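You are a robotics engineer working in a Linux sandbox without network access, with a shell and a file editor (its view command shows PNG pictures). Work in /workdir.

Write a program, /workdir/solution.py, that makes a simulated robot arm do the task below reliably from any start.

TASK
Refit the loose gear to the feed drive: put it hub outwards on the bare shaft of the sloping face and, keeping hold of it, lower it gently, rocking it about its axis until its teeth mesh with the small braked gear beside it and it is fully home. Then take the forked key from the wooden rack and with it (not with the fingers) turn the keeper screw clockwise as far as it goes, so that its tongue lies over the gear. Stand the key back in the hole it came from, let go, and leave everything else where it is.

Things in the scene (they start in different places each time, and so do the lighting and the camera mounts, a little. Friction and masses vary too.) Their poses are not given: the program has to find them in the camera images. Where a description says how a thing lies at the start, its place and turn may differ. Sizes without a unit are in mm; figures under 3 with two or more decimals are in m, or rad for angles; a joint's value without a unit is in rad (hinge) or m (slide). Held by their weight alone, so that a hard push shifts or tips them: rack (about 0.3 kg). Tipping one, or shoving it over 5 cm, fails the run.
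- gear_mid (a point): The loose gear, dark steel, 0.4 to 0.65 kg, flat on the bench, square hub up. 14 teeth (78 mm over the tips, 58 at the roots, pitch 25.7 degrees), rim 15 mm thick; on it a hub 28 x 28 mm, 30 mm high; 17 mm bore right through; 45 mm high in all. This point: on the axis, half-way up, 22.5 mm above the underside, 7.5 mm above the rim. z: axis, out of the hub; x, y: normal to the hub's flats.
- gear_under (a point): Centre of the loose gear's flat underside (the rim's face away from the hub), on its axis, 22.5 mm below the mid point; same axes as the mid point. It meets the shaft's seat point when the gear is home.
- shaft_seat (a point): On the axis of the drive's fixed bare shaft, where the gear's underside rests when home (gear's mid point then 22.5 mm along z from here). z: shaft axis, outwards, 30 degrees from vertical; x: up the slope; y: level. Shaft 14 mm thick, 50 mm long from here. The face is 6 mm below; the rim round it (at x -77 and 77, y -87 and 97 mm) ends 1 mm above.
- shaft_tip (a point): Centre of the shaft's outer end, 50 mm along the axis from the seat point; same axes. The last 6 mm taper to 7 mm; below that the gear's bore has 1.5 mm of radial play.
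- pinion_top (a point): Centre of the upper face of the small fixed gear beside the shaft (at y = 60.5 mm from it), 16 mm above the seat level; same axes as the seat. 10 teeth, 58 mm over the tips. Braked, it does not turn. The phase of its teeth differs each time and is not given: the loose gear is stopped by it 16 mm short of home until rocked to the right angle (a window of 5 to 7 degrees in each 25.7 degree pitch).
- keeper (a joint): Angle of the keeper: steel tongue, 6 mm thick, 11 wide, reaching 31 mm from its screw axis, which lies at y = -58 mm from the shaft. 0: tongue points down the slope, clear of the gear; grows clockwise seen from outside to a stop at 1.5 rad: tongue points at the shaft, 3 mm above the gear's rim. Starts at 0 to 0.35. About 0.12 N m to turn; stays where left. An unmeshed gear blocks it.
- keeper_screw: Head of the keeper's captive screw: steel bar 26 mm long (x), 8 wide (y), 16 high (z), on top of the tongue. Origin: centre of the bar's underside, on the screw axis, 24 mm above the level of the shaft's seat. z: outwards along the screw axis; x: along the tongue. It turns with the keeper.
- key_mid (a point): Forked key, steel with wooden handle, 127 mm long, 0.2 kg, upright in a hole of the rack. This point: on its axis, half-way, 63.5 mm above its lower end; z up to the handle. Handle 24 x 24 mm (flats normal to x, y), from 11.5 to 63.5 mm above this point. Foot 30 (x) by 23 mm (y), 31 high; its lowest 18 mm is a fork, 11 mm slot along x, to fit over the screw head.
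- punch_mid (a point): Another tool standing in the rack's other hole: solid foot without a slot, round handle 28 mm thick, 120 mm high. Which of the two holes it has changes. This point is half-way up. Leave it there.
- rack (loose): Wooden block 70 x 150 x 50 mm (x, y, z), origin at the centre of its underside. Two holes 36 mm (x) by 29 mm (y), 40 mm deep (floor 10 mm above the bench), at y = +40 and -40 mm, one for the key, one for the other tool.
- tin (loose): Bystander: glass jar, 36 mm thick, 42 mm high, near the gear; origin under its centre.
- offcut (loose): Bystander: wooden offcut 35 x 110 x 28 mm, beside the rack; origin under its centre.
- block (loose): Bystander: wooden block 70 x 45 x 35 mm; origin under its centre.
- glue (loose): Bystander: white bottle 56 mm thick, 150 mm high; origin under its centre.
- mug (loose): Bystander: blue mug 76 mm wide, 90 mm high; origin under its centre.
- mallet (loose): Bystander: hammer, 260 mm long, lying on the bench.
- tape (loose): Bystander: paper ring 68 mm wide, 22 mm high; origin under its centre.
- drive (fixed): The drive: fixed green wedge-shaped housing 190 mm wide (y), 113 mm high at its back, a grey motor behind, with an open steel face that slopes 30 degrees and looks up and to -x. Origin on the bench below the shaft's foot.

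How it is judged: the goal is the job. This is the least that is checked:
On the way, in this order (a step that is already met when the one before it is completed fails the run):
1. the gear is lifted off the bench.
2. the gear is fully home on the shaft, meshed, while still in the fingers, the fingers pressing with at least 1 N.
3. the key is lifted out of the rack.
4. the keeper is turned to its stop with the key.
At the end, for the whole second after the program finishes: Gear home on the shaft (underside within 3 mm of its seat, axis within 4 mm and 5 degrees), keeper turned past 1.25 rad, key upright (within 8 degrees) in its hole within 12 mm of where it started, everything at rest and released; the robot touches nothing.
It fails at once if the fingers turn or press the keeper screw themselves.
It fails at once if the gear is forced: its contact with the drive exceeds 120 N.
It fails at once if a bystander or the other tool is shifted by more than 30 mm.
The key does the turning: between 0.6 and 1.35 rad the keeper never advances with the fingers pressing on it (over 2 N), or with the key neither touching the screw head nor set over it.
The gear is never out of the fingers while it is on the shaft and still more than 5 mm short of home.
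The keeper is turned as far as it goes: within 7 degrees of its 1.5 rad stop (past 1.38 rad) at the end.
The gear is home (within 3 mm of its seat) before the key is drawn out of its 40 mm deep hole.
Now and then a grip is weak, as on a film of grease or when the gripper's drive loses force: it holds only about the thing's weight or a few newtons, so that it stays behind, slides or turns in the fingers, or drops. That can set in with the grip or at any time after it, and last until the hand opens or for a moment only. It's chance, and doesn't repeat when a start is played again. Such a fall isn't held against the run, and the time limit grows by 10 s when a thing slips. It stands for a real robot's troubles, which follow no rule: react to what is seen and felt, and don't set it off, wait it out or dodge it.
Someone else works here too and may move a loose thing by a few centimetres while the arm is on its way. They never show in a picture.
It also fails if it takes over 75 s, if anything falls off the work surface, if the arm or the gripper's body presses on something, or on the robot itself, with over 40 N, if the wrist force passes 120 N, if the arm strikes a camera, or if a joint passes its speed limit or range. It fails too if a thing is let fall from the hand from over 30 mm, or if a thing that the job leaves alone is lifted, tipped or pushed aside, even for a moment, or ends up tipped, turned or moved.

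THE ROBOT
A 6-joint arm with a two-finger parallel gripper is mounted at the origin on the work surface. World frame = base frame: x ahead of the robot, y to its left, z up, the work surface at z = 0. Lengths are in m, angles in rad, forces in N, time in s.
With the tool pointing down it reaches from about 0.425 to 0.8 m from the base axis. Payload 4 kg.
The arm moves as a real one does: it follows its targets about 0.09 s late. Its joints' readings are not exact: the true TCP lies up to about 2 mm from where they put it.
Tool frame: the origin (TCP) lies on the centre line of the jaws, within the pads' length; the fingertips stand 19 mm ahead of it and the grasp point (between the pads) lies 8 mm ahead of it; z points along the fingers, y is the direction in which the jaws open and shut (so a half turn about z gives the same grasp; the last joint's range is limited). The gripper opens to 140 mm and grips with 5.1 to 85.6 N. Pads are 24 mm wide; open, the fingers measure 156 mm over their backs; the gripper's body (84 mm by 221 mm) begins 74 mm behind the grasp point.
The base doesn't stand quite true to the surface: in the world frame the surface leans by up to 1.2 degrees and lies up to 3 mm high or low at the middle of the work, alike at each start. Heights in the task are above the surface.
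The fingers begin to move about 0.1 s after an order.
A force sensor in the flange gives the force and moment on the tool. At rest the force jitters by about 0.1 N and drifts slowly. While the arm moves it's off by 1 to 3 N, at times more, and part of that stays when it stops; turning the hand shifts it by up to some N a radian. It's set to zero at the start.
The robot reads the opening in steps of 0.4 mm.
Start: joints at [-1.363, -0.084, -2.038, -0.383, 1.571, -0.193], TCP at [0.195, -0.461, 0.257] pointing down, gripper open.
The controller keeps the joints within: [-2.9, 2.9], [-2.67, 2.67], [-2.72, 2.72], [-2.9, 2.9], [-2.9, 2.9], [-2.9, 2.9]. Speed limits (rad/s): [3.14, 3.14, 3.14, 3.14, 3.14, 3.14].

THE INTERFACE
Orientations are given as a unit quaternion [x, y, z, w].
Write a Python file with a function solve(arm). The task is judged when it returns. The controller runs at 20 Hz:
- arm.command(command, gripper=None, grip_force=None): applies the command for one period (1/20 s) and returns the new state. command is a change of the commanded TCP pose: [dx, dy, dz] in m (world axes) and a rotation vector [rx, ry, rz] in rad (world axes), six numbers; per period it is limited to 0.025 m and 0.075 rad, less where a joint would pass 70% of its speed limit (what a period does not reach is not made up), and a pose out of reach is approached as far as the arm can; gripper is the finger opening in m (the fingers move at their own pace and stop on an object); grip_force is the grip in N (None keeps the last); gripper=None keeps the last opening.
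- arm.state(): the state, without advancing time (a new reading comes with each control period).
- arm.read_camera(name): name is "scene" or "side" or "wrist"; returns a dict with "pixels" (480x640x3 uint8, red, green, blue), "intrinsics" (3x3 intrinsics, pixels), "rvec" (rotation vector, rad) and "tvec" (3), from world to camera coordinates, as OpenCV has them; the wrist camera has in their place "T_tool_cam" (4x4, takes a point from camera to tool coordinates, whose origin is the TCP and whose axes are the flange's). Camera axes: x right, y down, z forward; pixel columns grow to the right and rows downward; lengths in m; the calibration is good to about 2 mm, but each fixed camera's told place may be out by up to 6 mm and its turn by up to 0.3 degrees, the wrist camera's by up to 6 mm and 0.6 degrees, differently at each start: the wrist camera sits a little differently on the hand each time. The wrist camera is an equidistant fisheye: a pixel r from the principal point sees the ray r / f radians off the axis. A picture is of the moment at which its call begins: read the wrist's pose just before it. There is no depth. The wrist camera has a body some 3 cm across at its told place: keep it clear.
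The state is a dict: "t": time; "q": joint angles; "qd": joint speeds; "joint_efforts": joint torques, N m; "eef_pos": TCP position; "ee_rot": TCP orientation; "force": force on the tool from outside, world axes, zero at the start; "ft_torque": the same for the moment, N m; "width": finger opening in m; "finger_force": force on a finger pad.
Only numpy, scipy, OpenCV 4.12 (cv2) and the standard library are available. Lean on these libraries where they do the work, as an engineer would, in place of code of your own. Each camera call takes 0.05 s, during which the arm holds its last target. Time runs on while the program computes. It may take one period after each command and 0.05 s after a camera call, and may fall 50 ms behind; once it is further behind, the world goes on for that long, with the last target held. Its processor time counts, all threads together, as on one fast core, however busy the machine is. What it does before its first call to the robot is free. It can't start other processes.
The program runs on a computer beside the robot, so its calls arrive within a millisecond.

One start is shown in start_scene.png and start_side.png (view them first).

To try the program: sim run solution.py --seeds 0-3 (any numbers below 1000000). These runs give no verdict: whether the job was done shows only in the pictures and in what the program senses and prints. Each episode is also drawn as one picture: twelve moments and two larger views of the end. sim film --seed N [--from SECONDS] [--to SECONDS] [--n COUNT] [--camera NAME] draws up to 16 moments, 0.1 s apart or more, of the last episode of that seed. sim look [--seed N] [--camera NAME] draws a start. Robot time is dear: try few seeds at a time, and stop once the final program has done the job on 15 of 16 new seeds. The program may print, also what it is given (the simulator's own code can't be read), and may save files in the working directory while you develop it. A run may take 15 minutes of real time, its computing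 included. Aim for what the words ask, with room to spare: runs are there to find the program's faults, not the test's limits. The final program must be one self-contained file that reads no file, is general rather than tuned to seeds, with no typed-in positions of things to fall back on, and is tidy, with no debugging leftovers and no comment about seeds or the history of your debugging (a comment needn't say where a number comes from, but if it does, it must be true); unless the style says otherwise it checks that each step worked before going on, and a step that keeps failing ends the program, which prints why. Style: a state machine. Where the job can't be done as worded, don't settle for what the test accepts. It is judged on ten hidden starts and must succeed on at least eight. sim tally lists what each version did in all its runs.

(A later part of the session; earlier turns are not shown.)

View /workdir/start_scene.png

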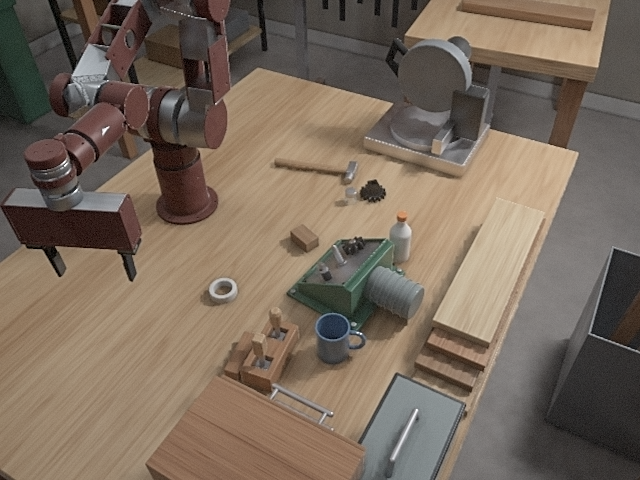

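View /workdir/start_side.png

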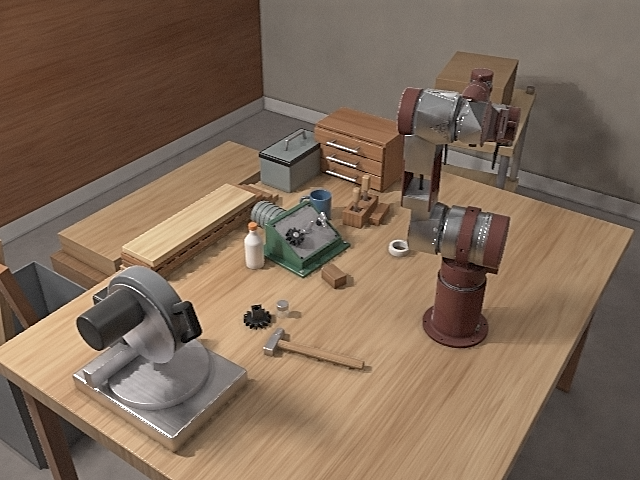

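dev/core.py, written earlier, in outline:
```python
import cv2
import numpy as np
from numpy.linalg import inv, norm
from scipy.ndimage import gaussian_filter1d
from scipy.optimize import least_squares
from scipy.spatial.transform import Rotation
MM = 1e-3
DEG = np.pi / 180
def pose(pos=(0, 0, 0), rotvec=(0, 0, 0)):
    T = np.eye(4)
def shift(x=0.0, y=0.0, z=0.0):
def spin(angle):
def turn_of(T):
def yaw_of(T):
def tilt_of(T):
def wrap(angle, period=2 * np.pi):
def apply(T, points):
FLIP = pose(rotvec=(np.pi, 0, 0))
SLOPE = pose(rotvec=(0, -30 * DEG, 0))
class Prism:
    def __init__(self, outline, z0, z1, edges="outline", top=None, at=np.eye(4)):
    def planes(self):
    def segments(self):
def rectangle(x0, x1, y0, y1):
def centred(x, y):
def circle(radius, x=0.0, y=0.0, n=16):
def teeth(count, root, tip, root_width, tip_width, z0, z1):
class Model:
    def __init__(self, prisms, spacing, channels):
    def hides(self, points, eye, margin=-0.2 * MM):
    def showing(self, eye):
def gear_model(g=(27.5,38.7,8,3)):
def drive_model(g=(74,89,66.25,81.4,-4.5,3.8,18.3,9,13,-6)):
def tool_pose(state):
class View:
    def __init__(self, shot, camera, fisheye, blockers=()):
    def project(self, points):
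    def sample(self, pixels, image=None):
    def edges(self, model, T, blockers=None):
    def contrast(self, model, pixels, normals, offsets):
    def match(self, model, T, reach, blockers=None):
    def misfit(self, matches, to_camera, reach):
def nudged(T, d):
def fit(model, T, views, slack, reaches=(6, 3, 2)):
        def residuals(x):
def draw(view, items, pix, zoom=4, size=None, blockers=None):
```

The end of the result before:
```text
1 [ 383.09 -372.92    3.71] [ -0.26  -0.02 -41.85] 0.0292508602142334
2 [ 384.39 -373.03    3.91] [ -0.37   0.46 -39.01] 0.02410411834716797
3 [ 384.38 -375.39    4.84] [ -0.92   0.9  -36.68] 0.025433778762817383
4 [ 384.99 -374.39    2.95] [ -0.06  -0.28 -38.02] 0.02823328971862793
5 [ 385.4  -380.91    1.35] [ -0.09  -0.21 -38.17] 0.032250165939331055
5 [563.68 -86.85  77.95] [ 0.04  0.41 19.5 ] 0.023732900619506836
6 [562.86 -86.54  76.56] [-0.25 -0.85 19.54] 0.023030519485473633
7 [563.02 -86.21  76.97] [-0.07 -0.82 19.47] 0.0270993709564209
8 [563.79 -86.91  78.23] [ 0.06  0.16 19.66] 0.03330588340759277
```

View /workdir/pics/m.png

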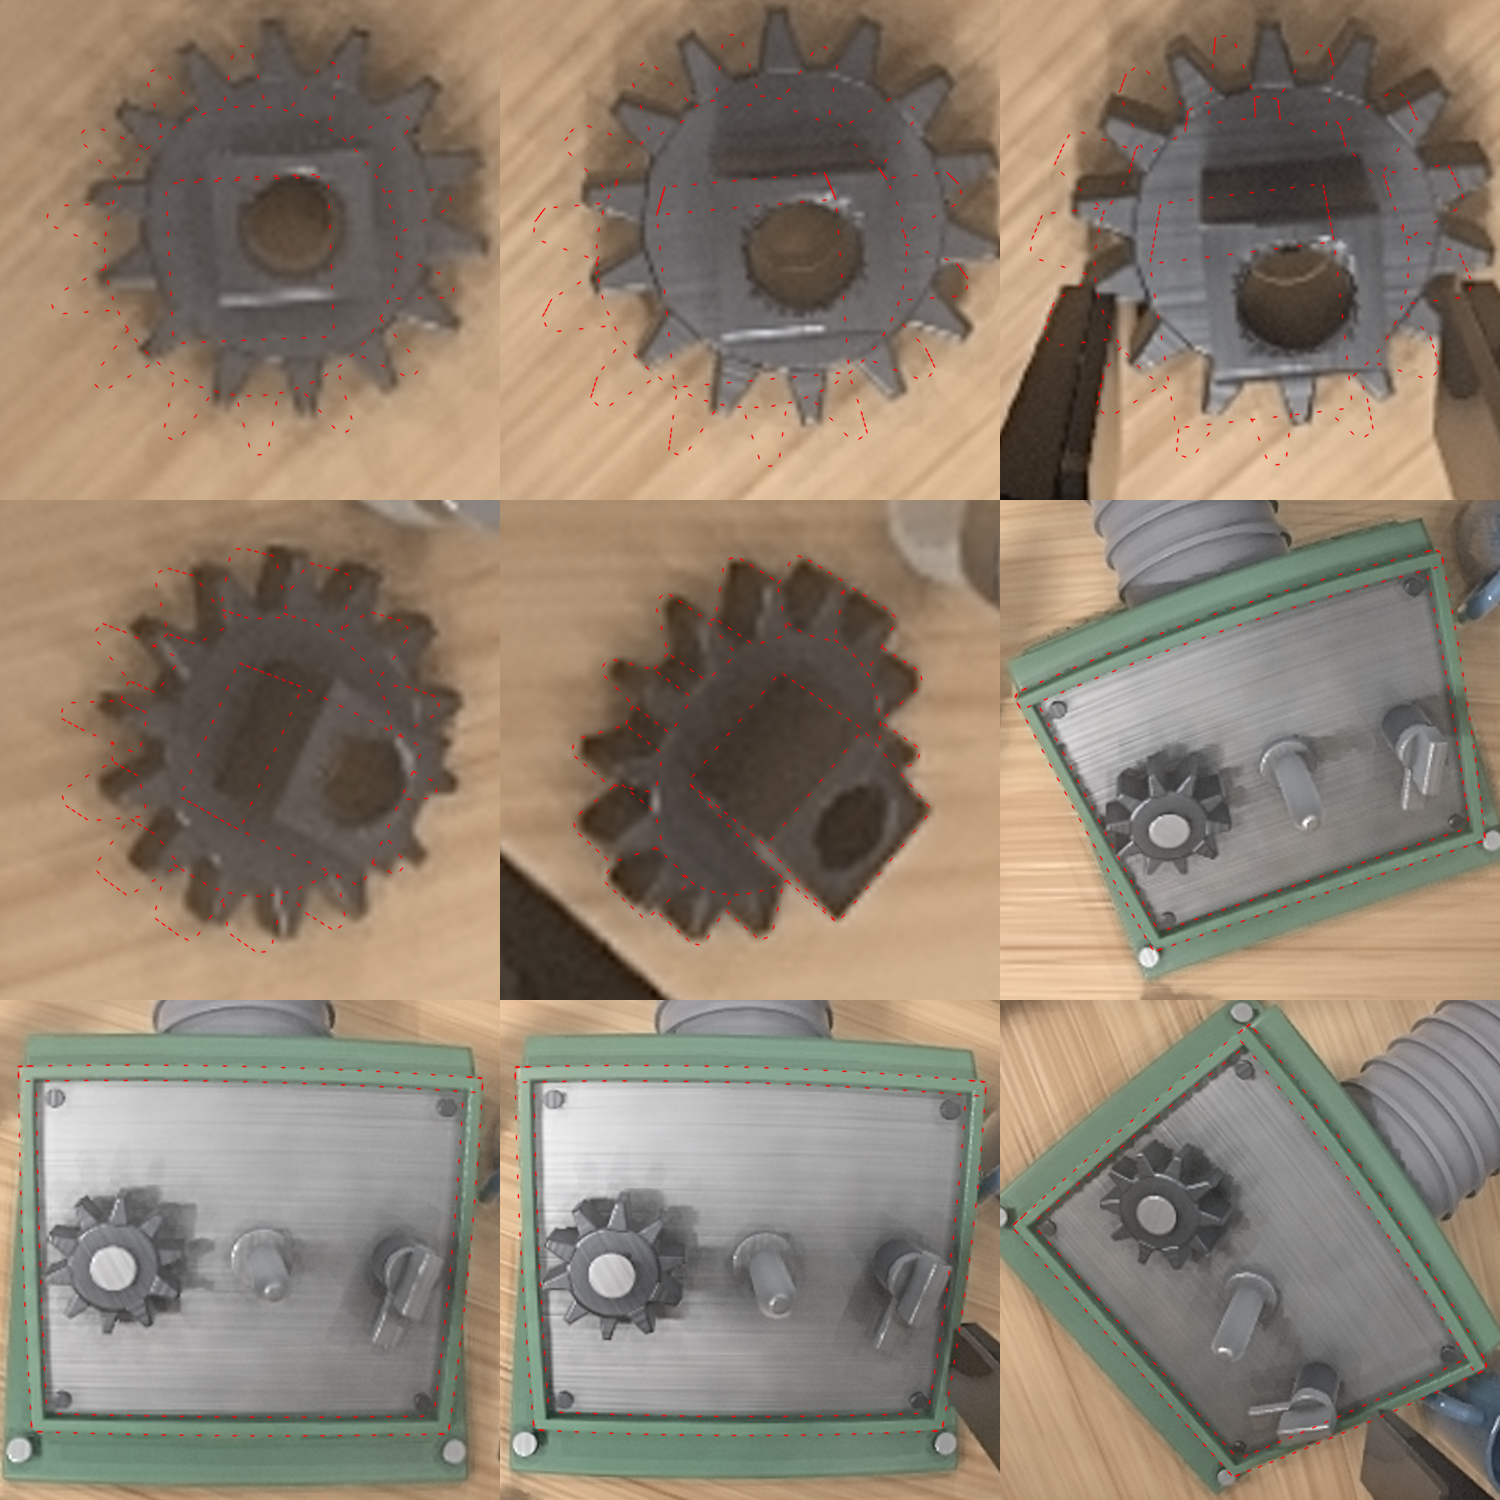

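```bash
cd /workdir; cat >> dev/core.py <<'E'

def plan_view(view, cue, frame, xs, ys, z):
    """The cue picture resampled on the plane at height z of frame; 0 where out of sight."""
    grid = np.stack(np.broadcast_arrays(xs[:, None], ys[None], z), axis=-1)
    return view.sample(view.project(apply(inv(view.camera) @ frame, grid)), cue)

def cue_of(view, name):
    light, red, yellow = cv2.split(cv2.blur(view.image, (3, 3)))
    r0, y0 = view.wood
    if name == 'green': c = -red / 12 - .5
    if name == 'steel': c = np.minimum((0.55*(r0+y0) - np.abs(red+yellow)) / 12, (red+12)/8)
    if name == 'red': c = (red - r0 - 0.5*(yellow - y0) - 13) / 8
    return np.clip(c, -1, 1)

def wood_colour(view):
    xs,ys=np.arange(.2,.7,.01),np.arange(-.45,.45,.01)
    p=plan_view(view,view.image,np.eye(4),xs,ys,0.).reshape(-1,3); p=p[(p[:,0]>70)&(p[:,2]>15)]
    return np.median(p[:,1:],axis=0)

def scan(views, probes, frame, half, cell, yaws):
    """probes: list of (cue name, weight, points)"""
    pad = int(max(np.abs(p[:, :2]).max() for _, _, p in probes) * 1.5 / cell) + 1
    nx, ny = (int(h / cell) for h in half)
    xs, ys = (np.arange(-n - pad, n + pad + 1) * cell for n in (nx, ny))
    cues = {name: [cue_of(v, name) for v in views] for name, _, _ in probes}
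    layers = {}
    score = np.zeros((len(yaws), 2 * nx + 1, 2 * ny + 1), np.float32)
    for name, weight, points in probes:
        for x, y, z in points:
            key = name, round(z, 2)
            if key not in layers:
                layers[key] = sum(plan_view(v, c, frame, xs, ys, key[1]) for v, c in zip(views, cues[name])) / len(views)
            layer = layers[key] * np.float32(weight / len(points))
            rows = np.rint((x * np.cos(yaws) - y * np.sin(yaws)) / cell).astype(int) + pad
            cols = np.rint((x * np.sin(yaws) + y * np.cos(yaws)) / cell).astype(int) + pad
            for total, i, j in zip(score, rows, cols):
                total += layer[i:i + 2 * nx + 1, j:j + 2 * ny + 1]
    k, i, j = np.unravel_index(score.argmax(), score.shape)
    return frame @ shift((i - nx) * cell, (j - ny) * cell) @ spin(yaws[k]), score[k, i, j] / sum(abs(w) for _, w, _ in probes), score.max(0)
def at(xy,z): return np.column_stack([xy,np.full(len(xy),z)])*MM
def border(x0,x1,y0,y1,n):
    c=rectangle(x0,x1,y0,y1); return np.vstack([np.linspace(a,b,n,endpoint=False) for a,b in zip(c,np.roll(c,-1,0))])
SEAT=shift(z=.077)@SLOPE
DRIVE_P=[('green',1,apply(SEAT,at(border(-78,78,-88,98,6),0))),('green',-1,apply(SEAT,at(border(-62,62,-72,82,4),-6)))]
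GEAR_P=[('steel',1,np.vstack([at(circle(25,n=12),10),at(circle(12,n=4),40)])),('steel',-1,at(circle(50,n=16),10))]
RACK_P=[('red',1,at(np.vstack([border(-28,28,-67,67,5),[(0,0),(0,10),(0,-10)]]),50)),('red',-.5,at(border(-47,47,-87,87,5),50)),('red',-.5,at(np.vstack([circle(7,0,40,4),circle(7,0,-40,4)]),50)),('red',-.3,at([(0,40),(0,-40)],110))]
E
cat > dev/t2.py <<'E'
import sys; sys.path.insert(0,'dev')
from core import *; import pickle,time,glob
np.set_printoptions(precision=2,suppress=True,linewidth=200)
log,pics=pickle.load(open('data/p1.pkl','rb'));D,M=pickle.load(open('data/dm.pkl','rb'))
def mk(n,s,c):
    v=View(c,tool_pose(s)@c['T_tool_cam'],True) if n=='wrist' else View(c,inv(pose(c['tvec'],c['rvec'])),False)
    v.wood=wood_colour(v); return v
V=[mk(*p) for p in pics]
d=pickle.load(open(sorted(glob.glob('data/start*'))[1],'rb'));V2=[mk(n,d['s'],d[n]) for n in('scene','side')]
o=[]
for vs in (V[:2],V2,[V[7]],V[:2]+[V[7]]):
    print([v.wood for v in vs])
    for P,y in ((DRIVE_P,np.arange(-50,51,5)),(GEAR_P,np.zeros(1)),(RACK_P,np.arange(-90,90,10))):
        t=time.time();T,s,m=scan(vs,P,shift(.5),(.25,.5),.005,y*DEG);print(T[:3,3]*1000,yaw_of(T)/DEG,s,time.time()-t)
        o.append(cv2.resize(np.clip(m[::-1,::-1]/m.max()*255,0,255).astype('u1'),None,fx=2,fy=2))
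mosaic(o,3)
mosaic([cv2.resize((cue_of(v,n)*127+128).astype('u1'),(480,360)) for v in (V[0],V[1],V[7],V2[0]) for n in ('green','steel','red')],3,'pics/m2.png')
E
python3 dev/t2.py
```

View /workdir/pics/m.png

View /workdir/pics/m2.png

```text
[array([24.9 , 29.87], dtype=float32), array([36.78, 41.33], dtype=float32)]
[565. -90.   0.] 20.0 0.27149364 0.15906691551208496
[ 330. -235.    0.] 0.0 0.8284619 0.021889209747314453
[485. 190.   0.] 0.0 0.4481568 0.04582810401916504
[array([27.55, 25.52], dtype=float32), array([46.89, 38.17], dtype=float32)]
[585.   5.   0.] -35.0 0.24158446 0.06681513786315918
[ 400. -250.    0.] 0.0 0.69416535 0.02706623077392578
[435. 225.   0.] -29.999999999999996 0.39335614 0.05382966995239258
[array([33.62, 35.11], dtype=float32)]
[565. -80.   0.] 20.0 0.77055436 0.04419136047363281
[600. 150.   0.] 0.0 0.92711496 0.013401031494140625
[490. 190.   0.] 0.0 0.69783443 0.03167152404785156
[array([24.9 , 29.87], dtype=float32), array([36.78, 41.33], dtype=float32), array([33.62, 35.11], dtype=float32)]
[565. -80.   0.] 20.0 0.41661334 0.1774897575378418
[ 325. -235.    0.] 0.0 0.7865214 0.036557912826538086
[485. 190.   0.] 0.0 0.49960837 0.07314181327819824
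```

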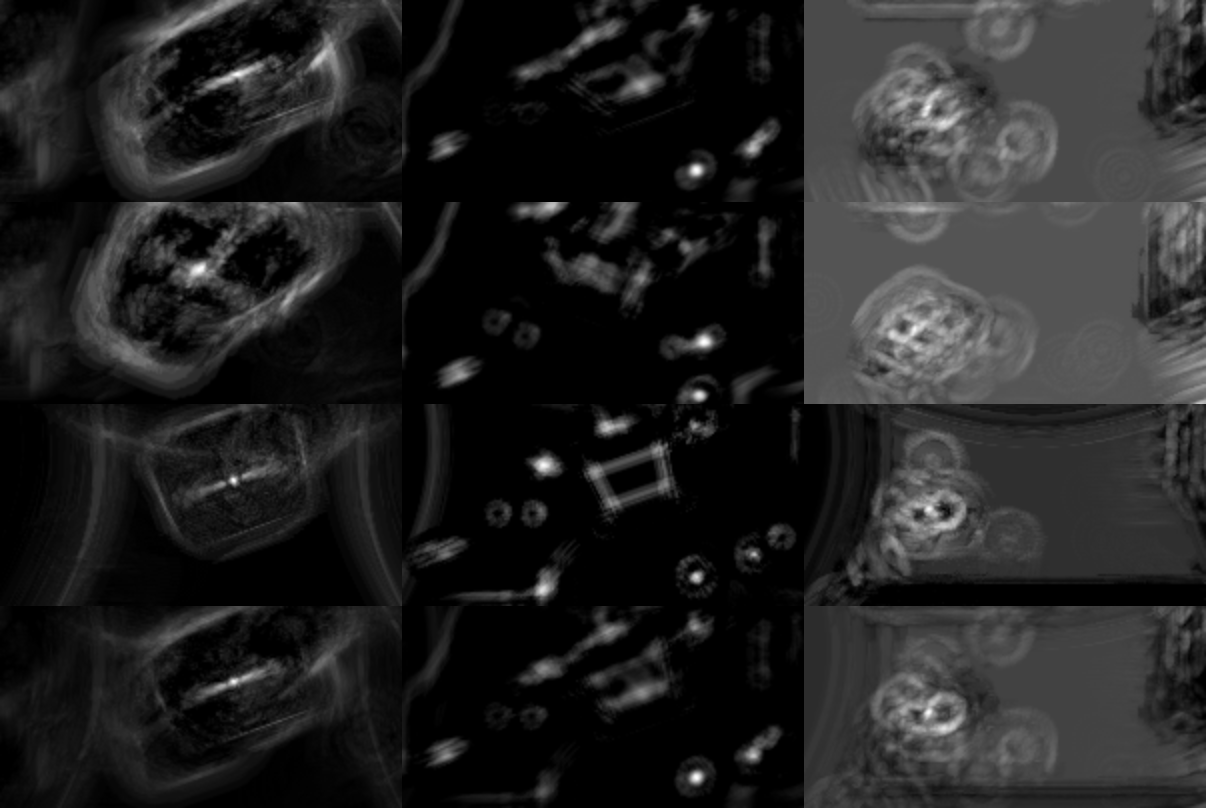

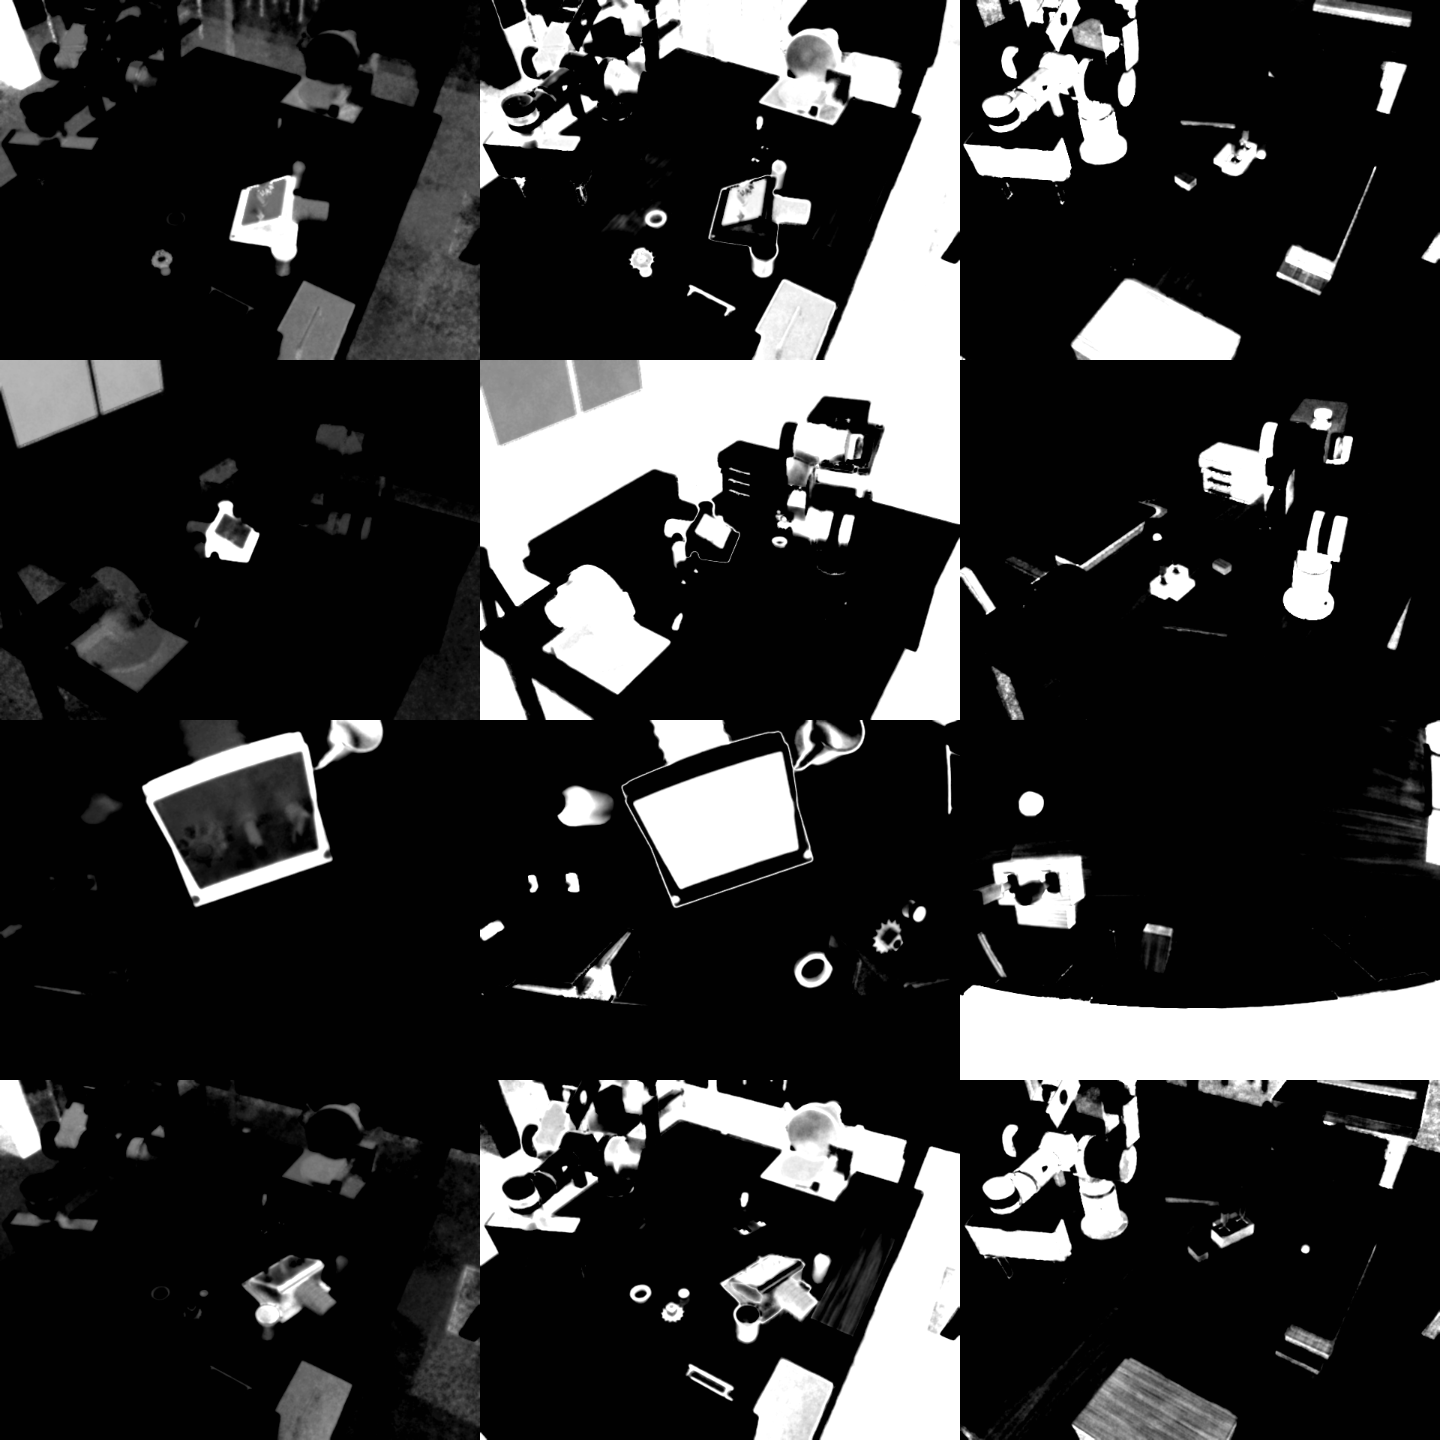

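```bash
cd /workdir; python3 - <<'E'
s=open('dev/core.py').read()
s=s.replace("r0, y0 = view.wood","l0, r0, y0 = view.wood").replace("np.median(p[:,1:],axis=0)","np.median(p,axis=0)")
s=s.replace("if name == 'steel': c = np.minimum((0.55*(r0+y0) - np.abs(red+yellow)) / 12, (red+12)/8)",
"if name == 'steel': c = np.minimum(np.minimum((0.33 - np.abs(red+yellow)*(light+25)/((r0+y0)*(l0+25))) / .08, (red+12)/8), (0.8-light/l0)/.15)")
open('dev/core.py','w').write(s)
E
python3 dev/t2.py | grep -v array
cat > dev/p2tail.py <<'E'
import pickle,time
def down(xy,z,yaw): return shift(xy[0],xy[1],z)@spin(yaw)@FLIP
def solve(arm):
    np.set_printoptions(precision=3, suppress=True)
    s=arm.state(); pics=[]; C={'T':tool_pose(s)}
    def step(T,g=None):
        s=arm.command(np.r_[T[:3,3]-C['T'][:3,3],turn_of(T@inv(C['T']))],gripper=g); C['T']=T; return s
    def move(T,g=None,v=0.45):
        T0=C['T']; w=turn_of(T@inv(T0)); d=T[:3,3]-T0[:3,3]
        n=int(max(norm(d)/v,norm(w)/1.3)*1.5*20)+6
        for i in range(1,n+1):
            u=i/n;u=u*u*(3-2*u); X=pose(rotvec=u*w)@T0; X[:3,3]=T0[:3,3]+u*d; step(X,g)
        for i in range(8): s=step(T,g)
        if norm(s['eef_pos']-T[:3,3])>.002: C['T']=tool_pose(s)
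    def pic(n='wrist',tag=''):
        s=arm.state(); c=arm.read_camera(n); pics.append((n,tag,s,c))
        v=View(c,tool_pose(s)@c['T_tool_cam'],True) if n=='wrist' else View(c,inv(pose(c['tvec'],c['rvec'])),False)
        v.wood=wood_colour(v); return v
    V=[pic('scene'),pic('side')];pic('wrist','start')
    move(down((.47,0),.28,0)); V.append(pic(tag='survey'))
    D,G,R=[scan(V,P,shift(.5),(.22,.48),.005,y*DEG)[0] for P,y in ((DRIVE_P,np.arange(-50,51,5)),(GEAR_P,np.zeros(1)),(RACK_P,np.arange(-90,90,10)))]
    print([(T[:2,3],round(yaw_of(T)/DEG)) for T in (D,G,R)])
    move(D@SEAT@shift(-.02,0,.13)@FLIP,.06); pic(tag='drive'); print(arm.state()['q'])
    move(D@SEAT@shift(0,-.04,.15)@spin(-1.2)@FLIP,.14); pic(tag='drive2'); print(arm.state()['q'])
    def radial(T): return np.arctan2(T[1,3],T[0,3])
    move(shift(*G[:2,3],.22)@spin(radial(G))@shift(-.03)@FLIP,.05); pic(tag='gear')
    move(shift(*R[:2,3],.25)@spin(yaw_of(R))@shift(-.05)@FLIP,.1); pic(tag='rack')
    move(shift(*R[:2,3],.19)@spin(yaw_of(R))@shift(-.02)@FLIP,.045); pic(tag='rack2')
    pickle.dump((pics,D,G,R),open('/workdir/data/s_%04d.pkl'%int(abs(pics[0][3]['tvec'][2])*1e6%1e4),'wb'))
E
cat dev/core.py dev/p2tail.py > dev/p2.py; time sim run dev/p2.py --seeds 2-9
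```

```text
[565. -90.   0.] 20.0 0.27149364 0.09581756591796875
[ 380. -375.    0.] 0.0 0.666424 0.03150129318237305
[485. 190.   0.] 0.0 0.4481568 0.06343960762023926
[585.   5.   0.] -35.0 0.24158446 0.06883358955383301
[ 400. -250.    0.] 0.0 0.70975095 0.03042435646057129
[435. 225.   0.] -29.999999999999996 0.39335614 0.04161381721496582
[565. -80.   0.] 20.0 0.77055436 0.031516075134277344
[ 375. -380.    0.] 0.0 0.901388 0.012012958526611328
[490. 190.   0.] 0.0 0.69783443 0.027576446533203125
[565. -80.   0.] 20.0 0.41661334 0.08424115180969238
[ 380. -375.    0.] 0.0 0.71661156 0.03500843048095703
[485. 190.   0.] 0.0 0.49960837 0.05987858772277832
seed 2: ran (13.05 s)
  peaks (forces smoothed over 0.04 s; joint_speed as a share of its limit): {'wrist_N': 2.23, 'joint_speed': 0.7}
  printed:
    [(array([0.575, 0.09 ]), -20), (array([ 0.535, -0.29 ]), 0), (array([0.42 , 0.225]), -50)]
    [ 0.149  0.384 -2.486 -1.76   1.337  0.434]
    [ 0.061  0.267 -2.552 -1.734  1.372  1.56 ]
seed 3: ran (12.67 s, 0.12 s of it while the program computed)
  peaks (forces smoothed over 0.04 s; joint_speed as a share of its limit): {'wrist_N': 2.34, 'joint_speed': 0.7}
  printed:
    [(array([ 0.54 , -0.135]), 0), (array([ 0.545, -0.385]), 0), (array([0.55, 0.18]), -20)]
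    [-0.605  0.182 -2.661 -1.68   1.838 -0.55 ]
    [-0.722  0.145 -2.605 -1.587  1.91   0.549]
seed 4: ran (13.52 s, 0.12 s of it while the program computed)
  peaks (forces smoothed over 0.04 s; joint_speed as a share of its limit): {'wrist_N': 2.21, 'joint_speed': 0.7}
  printed:
    [(array([0.62 , 0.005]), -20), (array([ 0.475, -0.305]), 0), (array([0.375, 0.38 ]), 10)]
    [-0.056  0.449 -2.404 -1.776  1.431  0.248]
    [-0.147  0.35  -2.445 -1.739  1.472  1.375]
seed 5: ran (14.15 s, 0.1 s of it while the program computed)
  peaks (forces smoothed over 0.04 s; joint_speed as a share of its limit): {'wrist_N': 2.11, 'joint_speed': 0.7}
  printed:
    [(array([0.615, 0.02 ]), -10), (array([0.46 , 0.205]), 0), (array([ 0.44 , -0.235]), -80)]
    [-0.111  0.371 -2.457 -1.738  1.545  0.041]
    [-0.198  0.347 -2.471 -1.769  1.585  1.179]
seed 6: ran (14.37 s, 0.12 s of it while the program computed)
  peaks (forces smoothed over 0.04 s; joint_speed as a share of its limit): {'wrist_N': 2.1, 'joint_speed': 0.7}
  printed:
    [(array([ 0.595, -0.015]), -5), (array([0.48, 0.37]), 0), (array([ 0.46 , -0.315]), 0)]
    [-0.238  0.283 -2.536 -1.708  1.639 -0.145]
    [-0.338  0.302 -2.535 -1.776  1.698  0.981]
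seed 7: ran (12.99 s, 0.09 s of it while the program computed)
  peaks (forces smoothed over 0.04 s; joint_speed as a share of its limit): {'wrist_N': 2.14, 'joint_speed': 0.7}
  printed:
    [(array([ 0.555, -0.03 ]), 10), (array([ 0.45, -0.31]), 0), (array([0.45, 0.19]), 80)]
    [-0.431  0.216 -2.667 -1.73   1.84  -0.536]
    [-0.526  0.147 -2.613 -1.604  1.902  0.569]
seed 8: ran (13.88 s, 0.13 s of it while the program computed)
  peaks (forces smoothed over 0.04 s; joint_speed as a share of its limit): {'wrist_N': 3.52, 'joint_speed': 0.7}
  printed:
    [(array([0.485, 0.055]), 10), (array([0.43, 0.29]), 0), (array([ 0.405, -0.29 ]), 70)]
    [-0.214  0.101 -2.72  -1.691  1.742 -0.342]
    [-0.335  0.042 -2.723 -1.639  1.824  0.743]
seed 9: ran (13.81 s, 0.16 s of it while the program computed)
  peaks (forces smoothed over 0.04 s; joint_speed as a share of its limit): {'wrist_N': 2.21, 'joint_speed': 0.7}
  printed:
    [(array([ 0.615, -0.02 ]), 10), (array([0.44, 0.36]), 0), (array([ 0.455, -0.18 ]), 40)]
    [-0.354  0.35  -2.477 -1.698  1.812 -0.465]
    [-0.434  0.301 -2.415 -1.587  1.863  0.657]
seed 2 drawn, picture: /workdir/pics/film_11_2.png
seed 3 drawn, picture: /workdir/pics/film_11_3.png
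seed 4 drawn, picture: /workdir/pics/film_11_4.png
seed 5 drawn, picture: /workdir/pics/film_11_5.png
seed 6 drawn, picture: /workdir/pics/film_11_6.png
seed 7 drawn, picture: /workdir/pics/film_11_7.png
seed 8 drawn, picture: /workdir/pics/film_11_8.png
seed 9 drawn, picture: /workdir/pics/film_11_9.png
8 run

real	0m53.924s
user	0m0.040s
sys	0m0.029s
```

```bash
cd /workdir; cat > dev/t3.py <<'E'
import sys; sys.path.insert(0,'dev')
from core import *; import pickle,time,glob
o=[]
for f in sorted(glob.glob('data/s_*')):
    pics,D,G,R=pickle.load(open(f,'rb')); print(f,D[:2,3])
    o+= [cv2.resize(c['pixels'][:390,:,::-1],(384,234),interpolation=cv2.INTER_AREA) for n,t,s,c in pics if t in('survey','drive','drive2','gear','rack')]
mosaic(o,5)
E
python3 dev/t3.py
```

View /workdir/pics/m.png

```text
data/s_1001.pkl [0.62  0.005]
data/s_1191.pkl [ 0.54  -0.135]
data/s_2114.pkl [0.575 0.09 ]
data/s_3080.pkl [0.615 0.02 ]
data/s_3478.pkl [ 0.615 -0.02 ]
data/s_3608.pkl [0.485 0.055]
data/s_3720.pkl [ 0.595 -0.015]
data/s_4430.pkl [ 0.555 -0.03 ]
```

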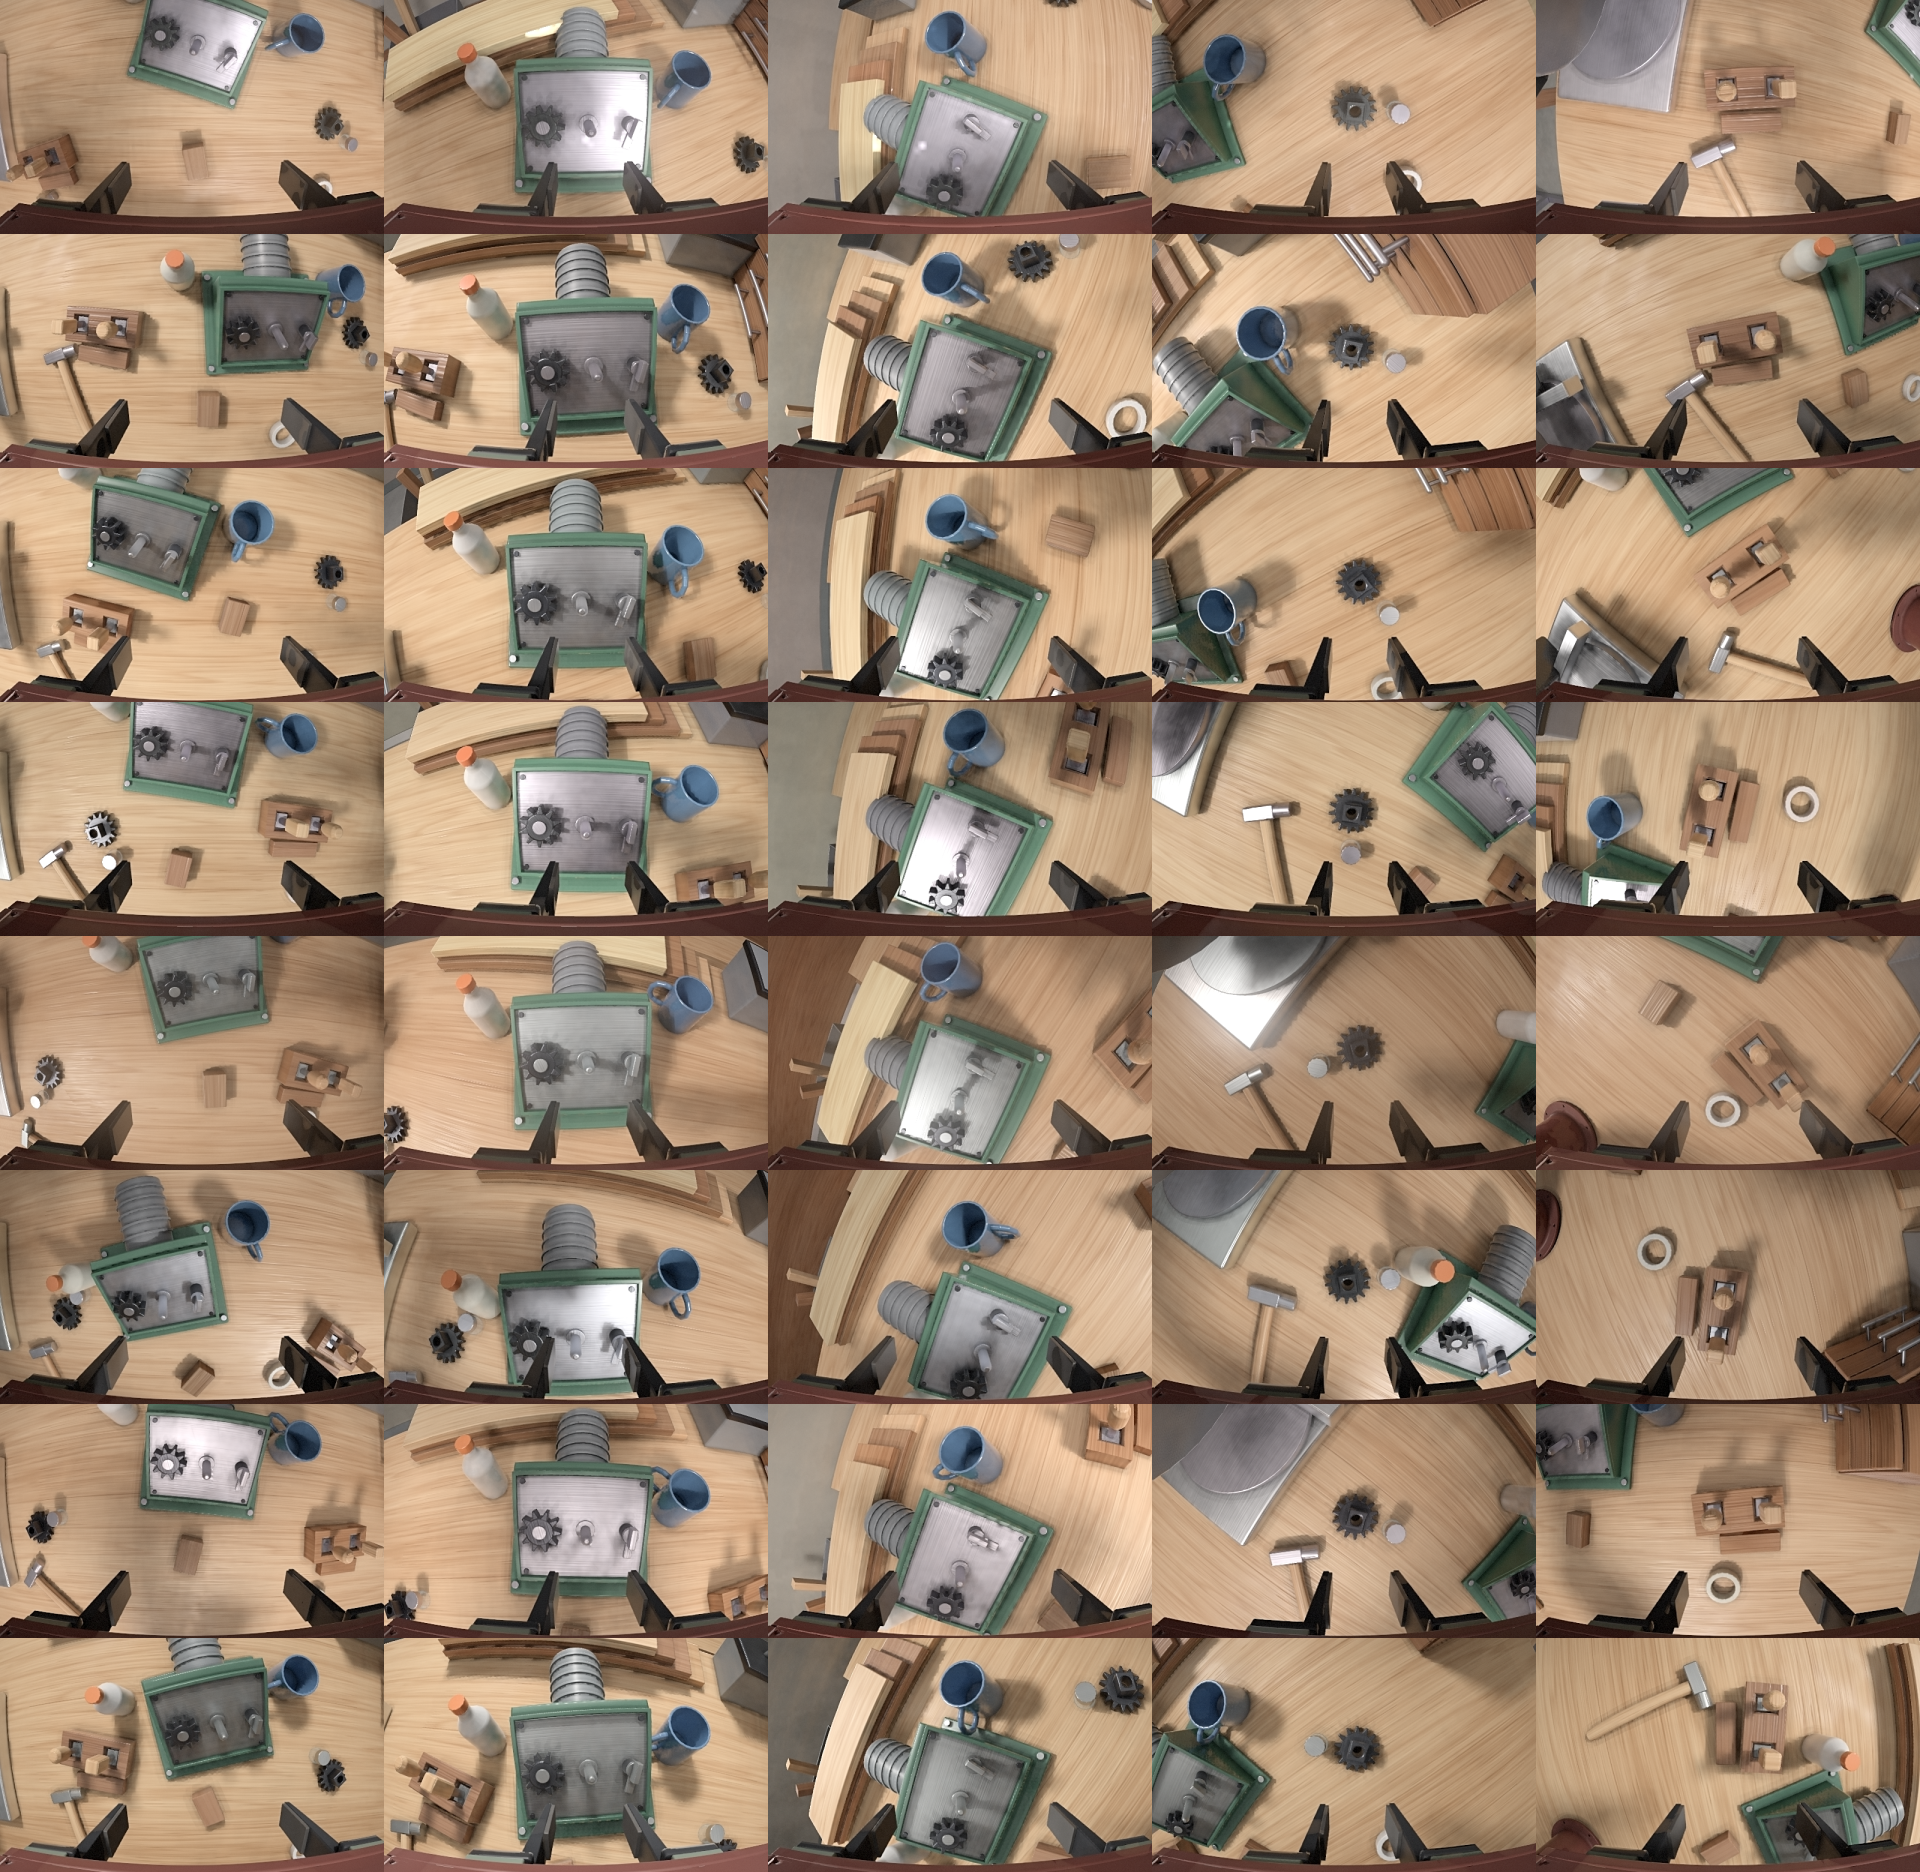

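```bash
cd /workdir; cat >> dev/core.py <<'E'
def elbow_and_twist(T):
    offset, upper, fore = 0.0957, 0.3156, 0.3128
    wrist = T[:3, 3] - 0.2415 * T[:3, 2]
    base = np.arctan2(wrist[1], wrist[0]) - np.arcsin(min(1, offset / norm(wrist[:2])))
    side = np.array([-np.sin(base), np.cos(base), 0])
    link = np.cross(T[:3, 2], side)
    link /= norm(link)
    span = norm(wrist - 0.227 * link - offset * side - (0, 0, 0.3015))
    elbow = np.arccos(np.clip((span ** 2 - upper ** 2 - fore ** 2) / (2 * upper * fore), -1, 1))
    return elbow, np.arctan2(-link @ T[:3, 1], link @ T[:3, 0])
E
cat > dev/t4.py <<'E'
import sys; sys.path.insert(0,'dev')
from core import *; import pickle,time,glob
np.set_printoptions(precision=2,suppress=True,linewidth=200)
log,pics=pickle.load(open('data/p1.pkl','rb'))
for n,s,c in pics[5:10]: print(s['q'][[2,5]],elbow_and_twist(tool_pose(s)))
for x,y,yaw in ((.487,.055,10),(.47,0,-20),(.47,0,20),(.54,-.135,0),(.555,-.03,10)):
    S=shift(x,y)@spin(yaw*DEG)@SEAT; print(x,y,yaw)
    B=np.arange(0,41,5)*DEG
    print(' gear',np.array([max(elbow_and_twist(S@shift(z=h+.03)@pose(rotvec=(0,b,0))@shift(z=.008)@FLIP)[0] for h in (0,.03,.065)) for b in B]))
    for k in (0,1):
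        print(' key',k,np.array([max(elbow_and_twist(S@shift(0,-.058,h+.1)@spin(-a+k*np.pi/2)@pose(rotvec=(0,b,0))@shift(z=.008)@FLIP)[0] for h in (.025,.05) for a in (0,.8,1.65)) for b in B]))
o=[]
for f in sorted(glob.glob('data/s_*')):
    pics,D,G,R=pickle.load(open(f,'rb'))
    n,t,s,c=[p for p in pics if p[1]=='rack'][0]
    v=View(c,tool_pose(s)@c['T_tool_cam'],True);v.wood=wood_colour(v)
    xs=np.arange(.125,-.125,-.001)
    f=lambda im: plan_view(v,im,R,xs,xs,.05)
    g=lambda a: cv2.cvtColor(np.clip(a,0,255).astype('u1'),cv2.COLOR_GRAY2BGR)
    im=cv2.GaussianBlur(v.image,(0,0),1)
    o+=[f(c['pixels'][...,::-1].copy()),g(f(im[...,1]-v.wood[1])*4+100),g(f(im[...,2]-v.wood[2])*4+100),g(f(cue_of(v,'red'))*127+128)]
mosaic(o,8)
E
python3 dev/t4.py
```

View /workdir/pics/m.png

```text
[-2.14 -0.17] (np.float64(2.1349767547710616), np.float64(-0.17452634669481837))
[-2.15 -0.36] (np.float64(2.1531086711081135), np.float64(-0.3592217494462801))
[-2.09 -0.37] (np.float64(2.094021022886445), np.float64(-0.3722204383607607))
[-2.61 -0.9 ] (np.float64(2.6123034890486574), np.float64(-0.8972599358094916))
[-2.56 -0.83] (np.float64(2.556815116889216), np.float64(-0.8296936399069272))
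0.487 0.055 10
 gear [2.8  2.77 2.72 2.65 2.57 2.48 2.39 2.29 2.18]
 key 0 [2.87 2.85 2.83 2.79 2.74 2.69 2.61 2.53 2.43]
 key 1 [2.87 2.88 2.87 2.86 2.84 2.81 2.78 2.75 2.72]
0.47 0 -20
 gear [2.8  2.79 2.75 2.69 2.62 2.53 2.44 2.34 2.24]
 key 0 [2.99 3.02 3.04 3.06 3.07 3.06 3.06 3.03 2.99]
 key 1 [2.99 2.96 2.93 2.89 2.85 2.81 2.77 2.71 2.65]
0.47 0 20
 gear [2.86 2.82 2.76 2.69 2.61 2.53 2.44 2.35 2.26]
 key 0 [2.79 2.74 2.68 2.6  2.52 2.44 2.36 2.27 2.18]
 key 1 [2.79 2.84 2.88 2.89 2.88 2.85 2.81 2.76 2.71]
0.54 -0.135 0
 gear [2.57 2.54 2.48 2.42 2.34 2.26 2.16 2.07 1.96]
 key 0 [2.58 2.56 2.52 2.47 2.41 2.34 2.27 2.17 2.06]
 key 1 [2.58 2.6  2.61 2.61 2.6  2.58 2.56 2.52 2.48]
0.555 -0.03 10
 gear [2.58 2.54 2.49 2.42 2.35 2.26 2.17 2.07 1.97]
 key 0 [2.59 2.57 2.53 2.49 2.43 2.36 2.29 2.2  2.09]
 key 1 [2.59 2.61 2.62 2.62 2.61 2.59 2.56 2.53 2.49]
```

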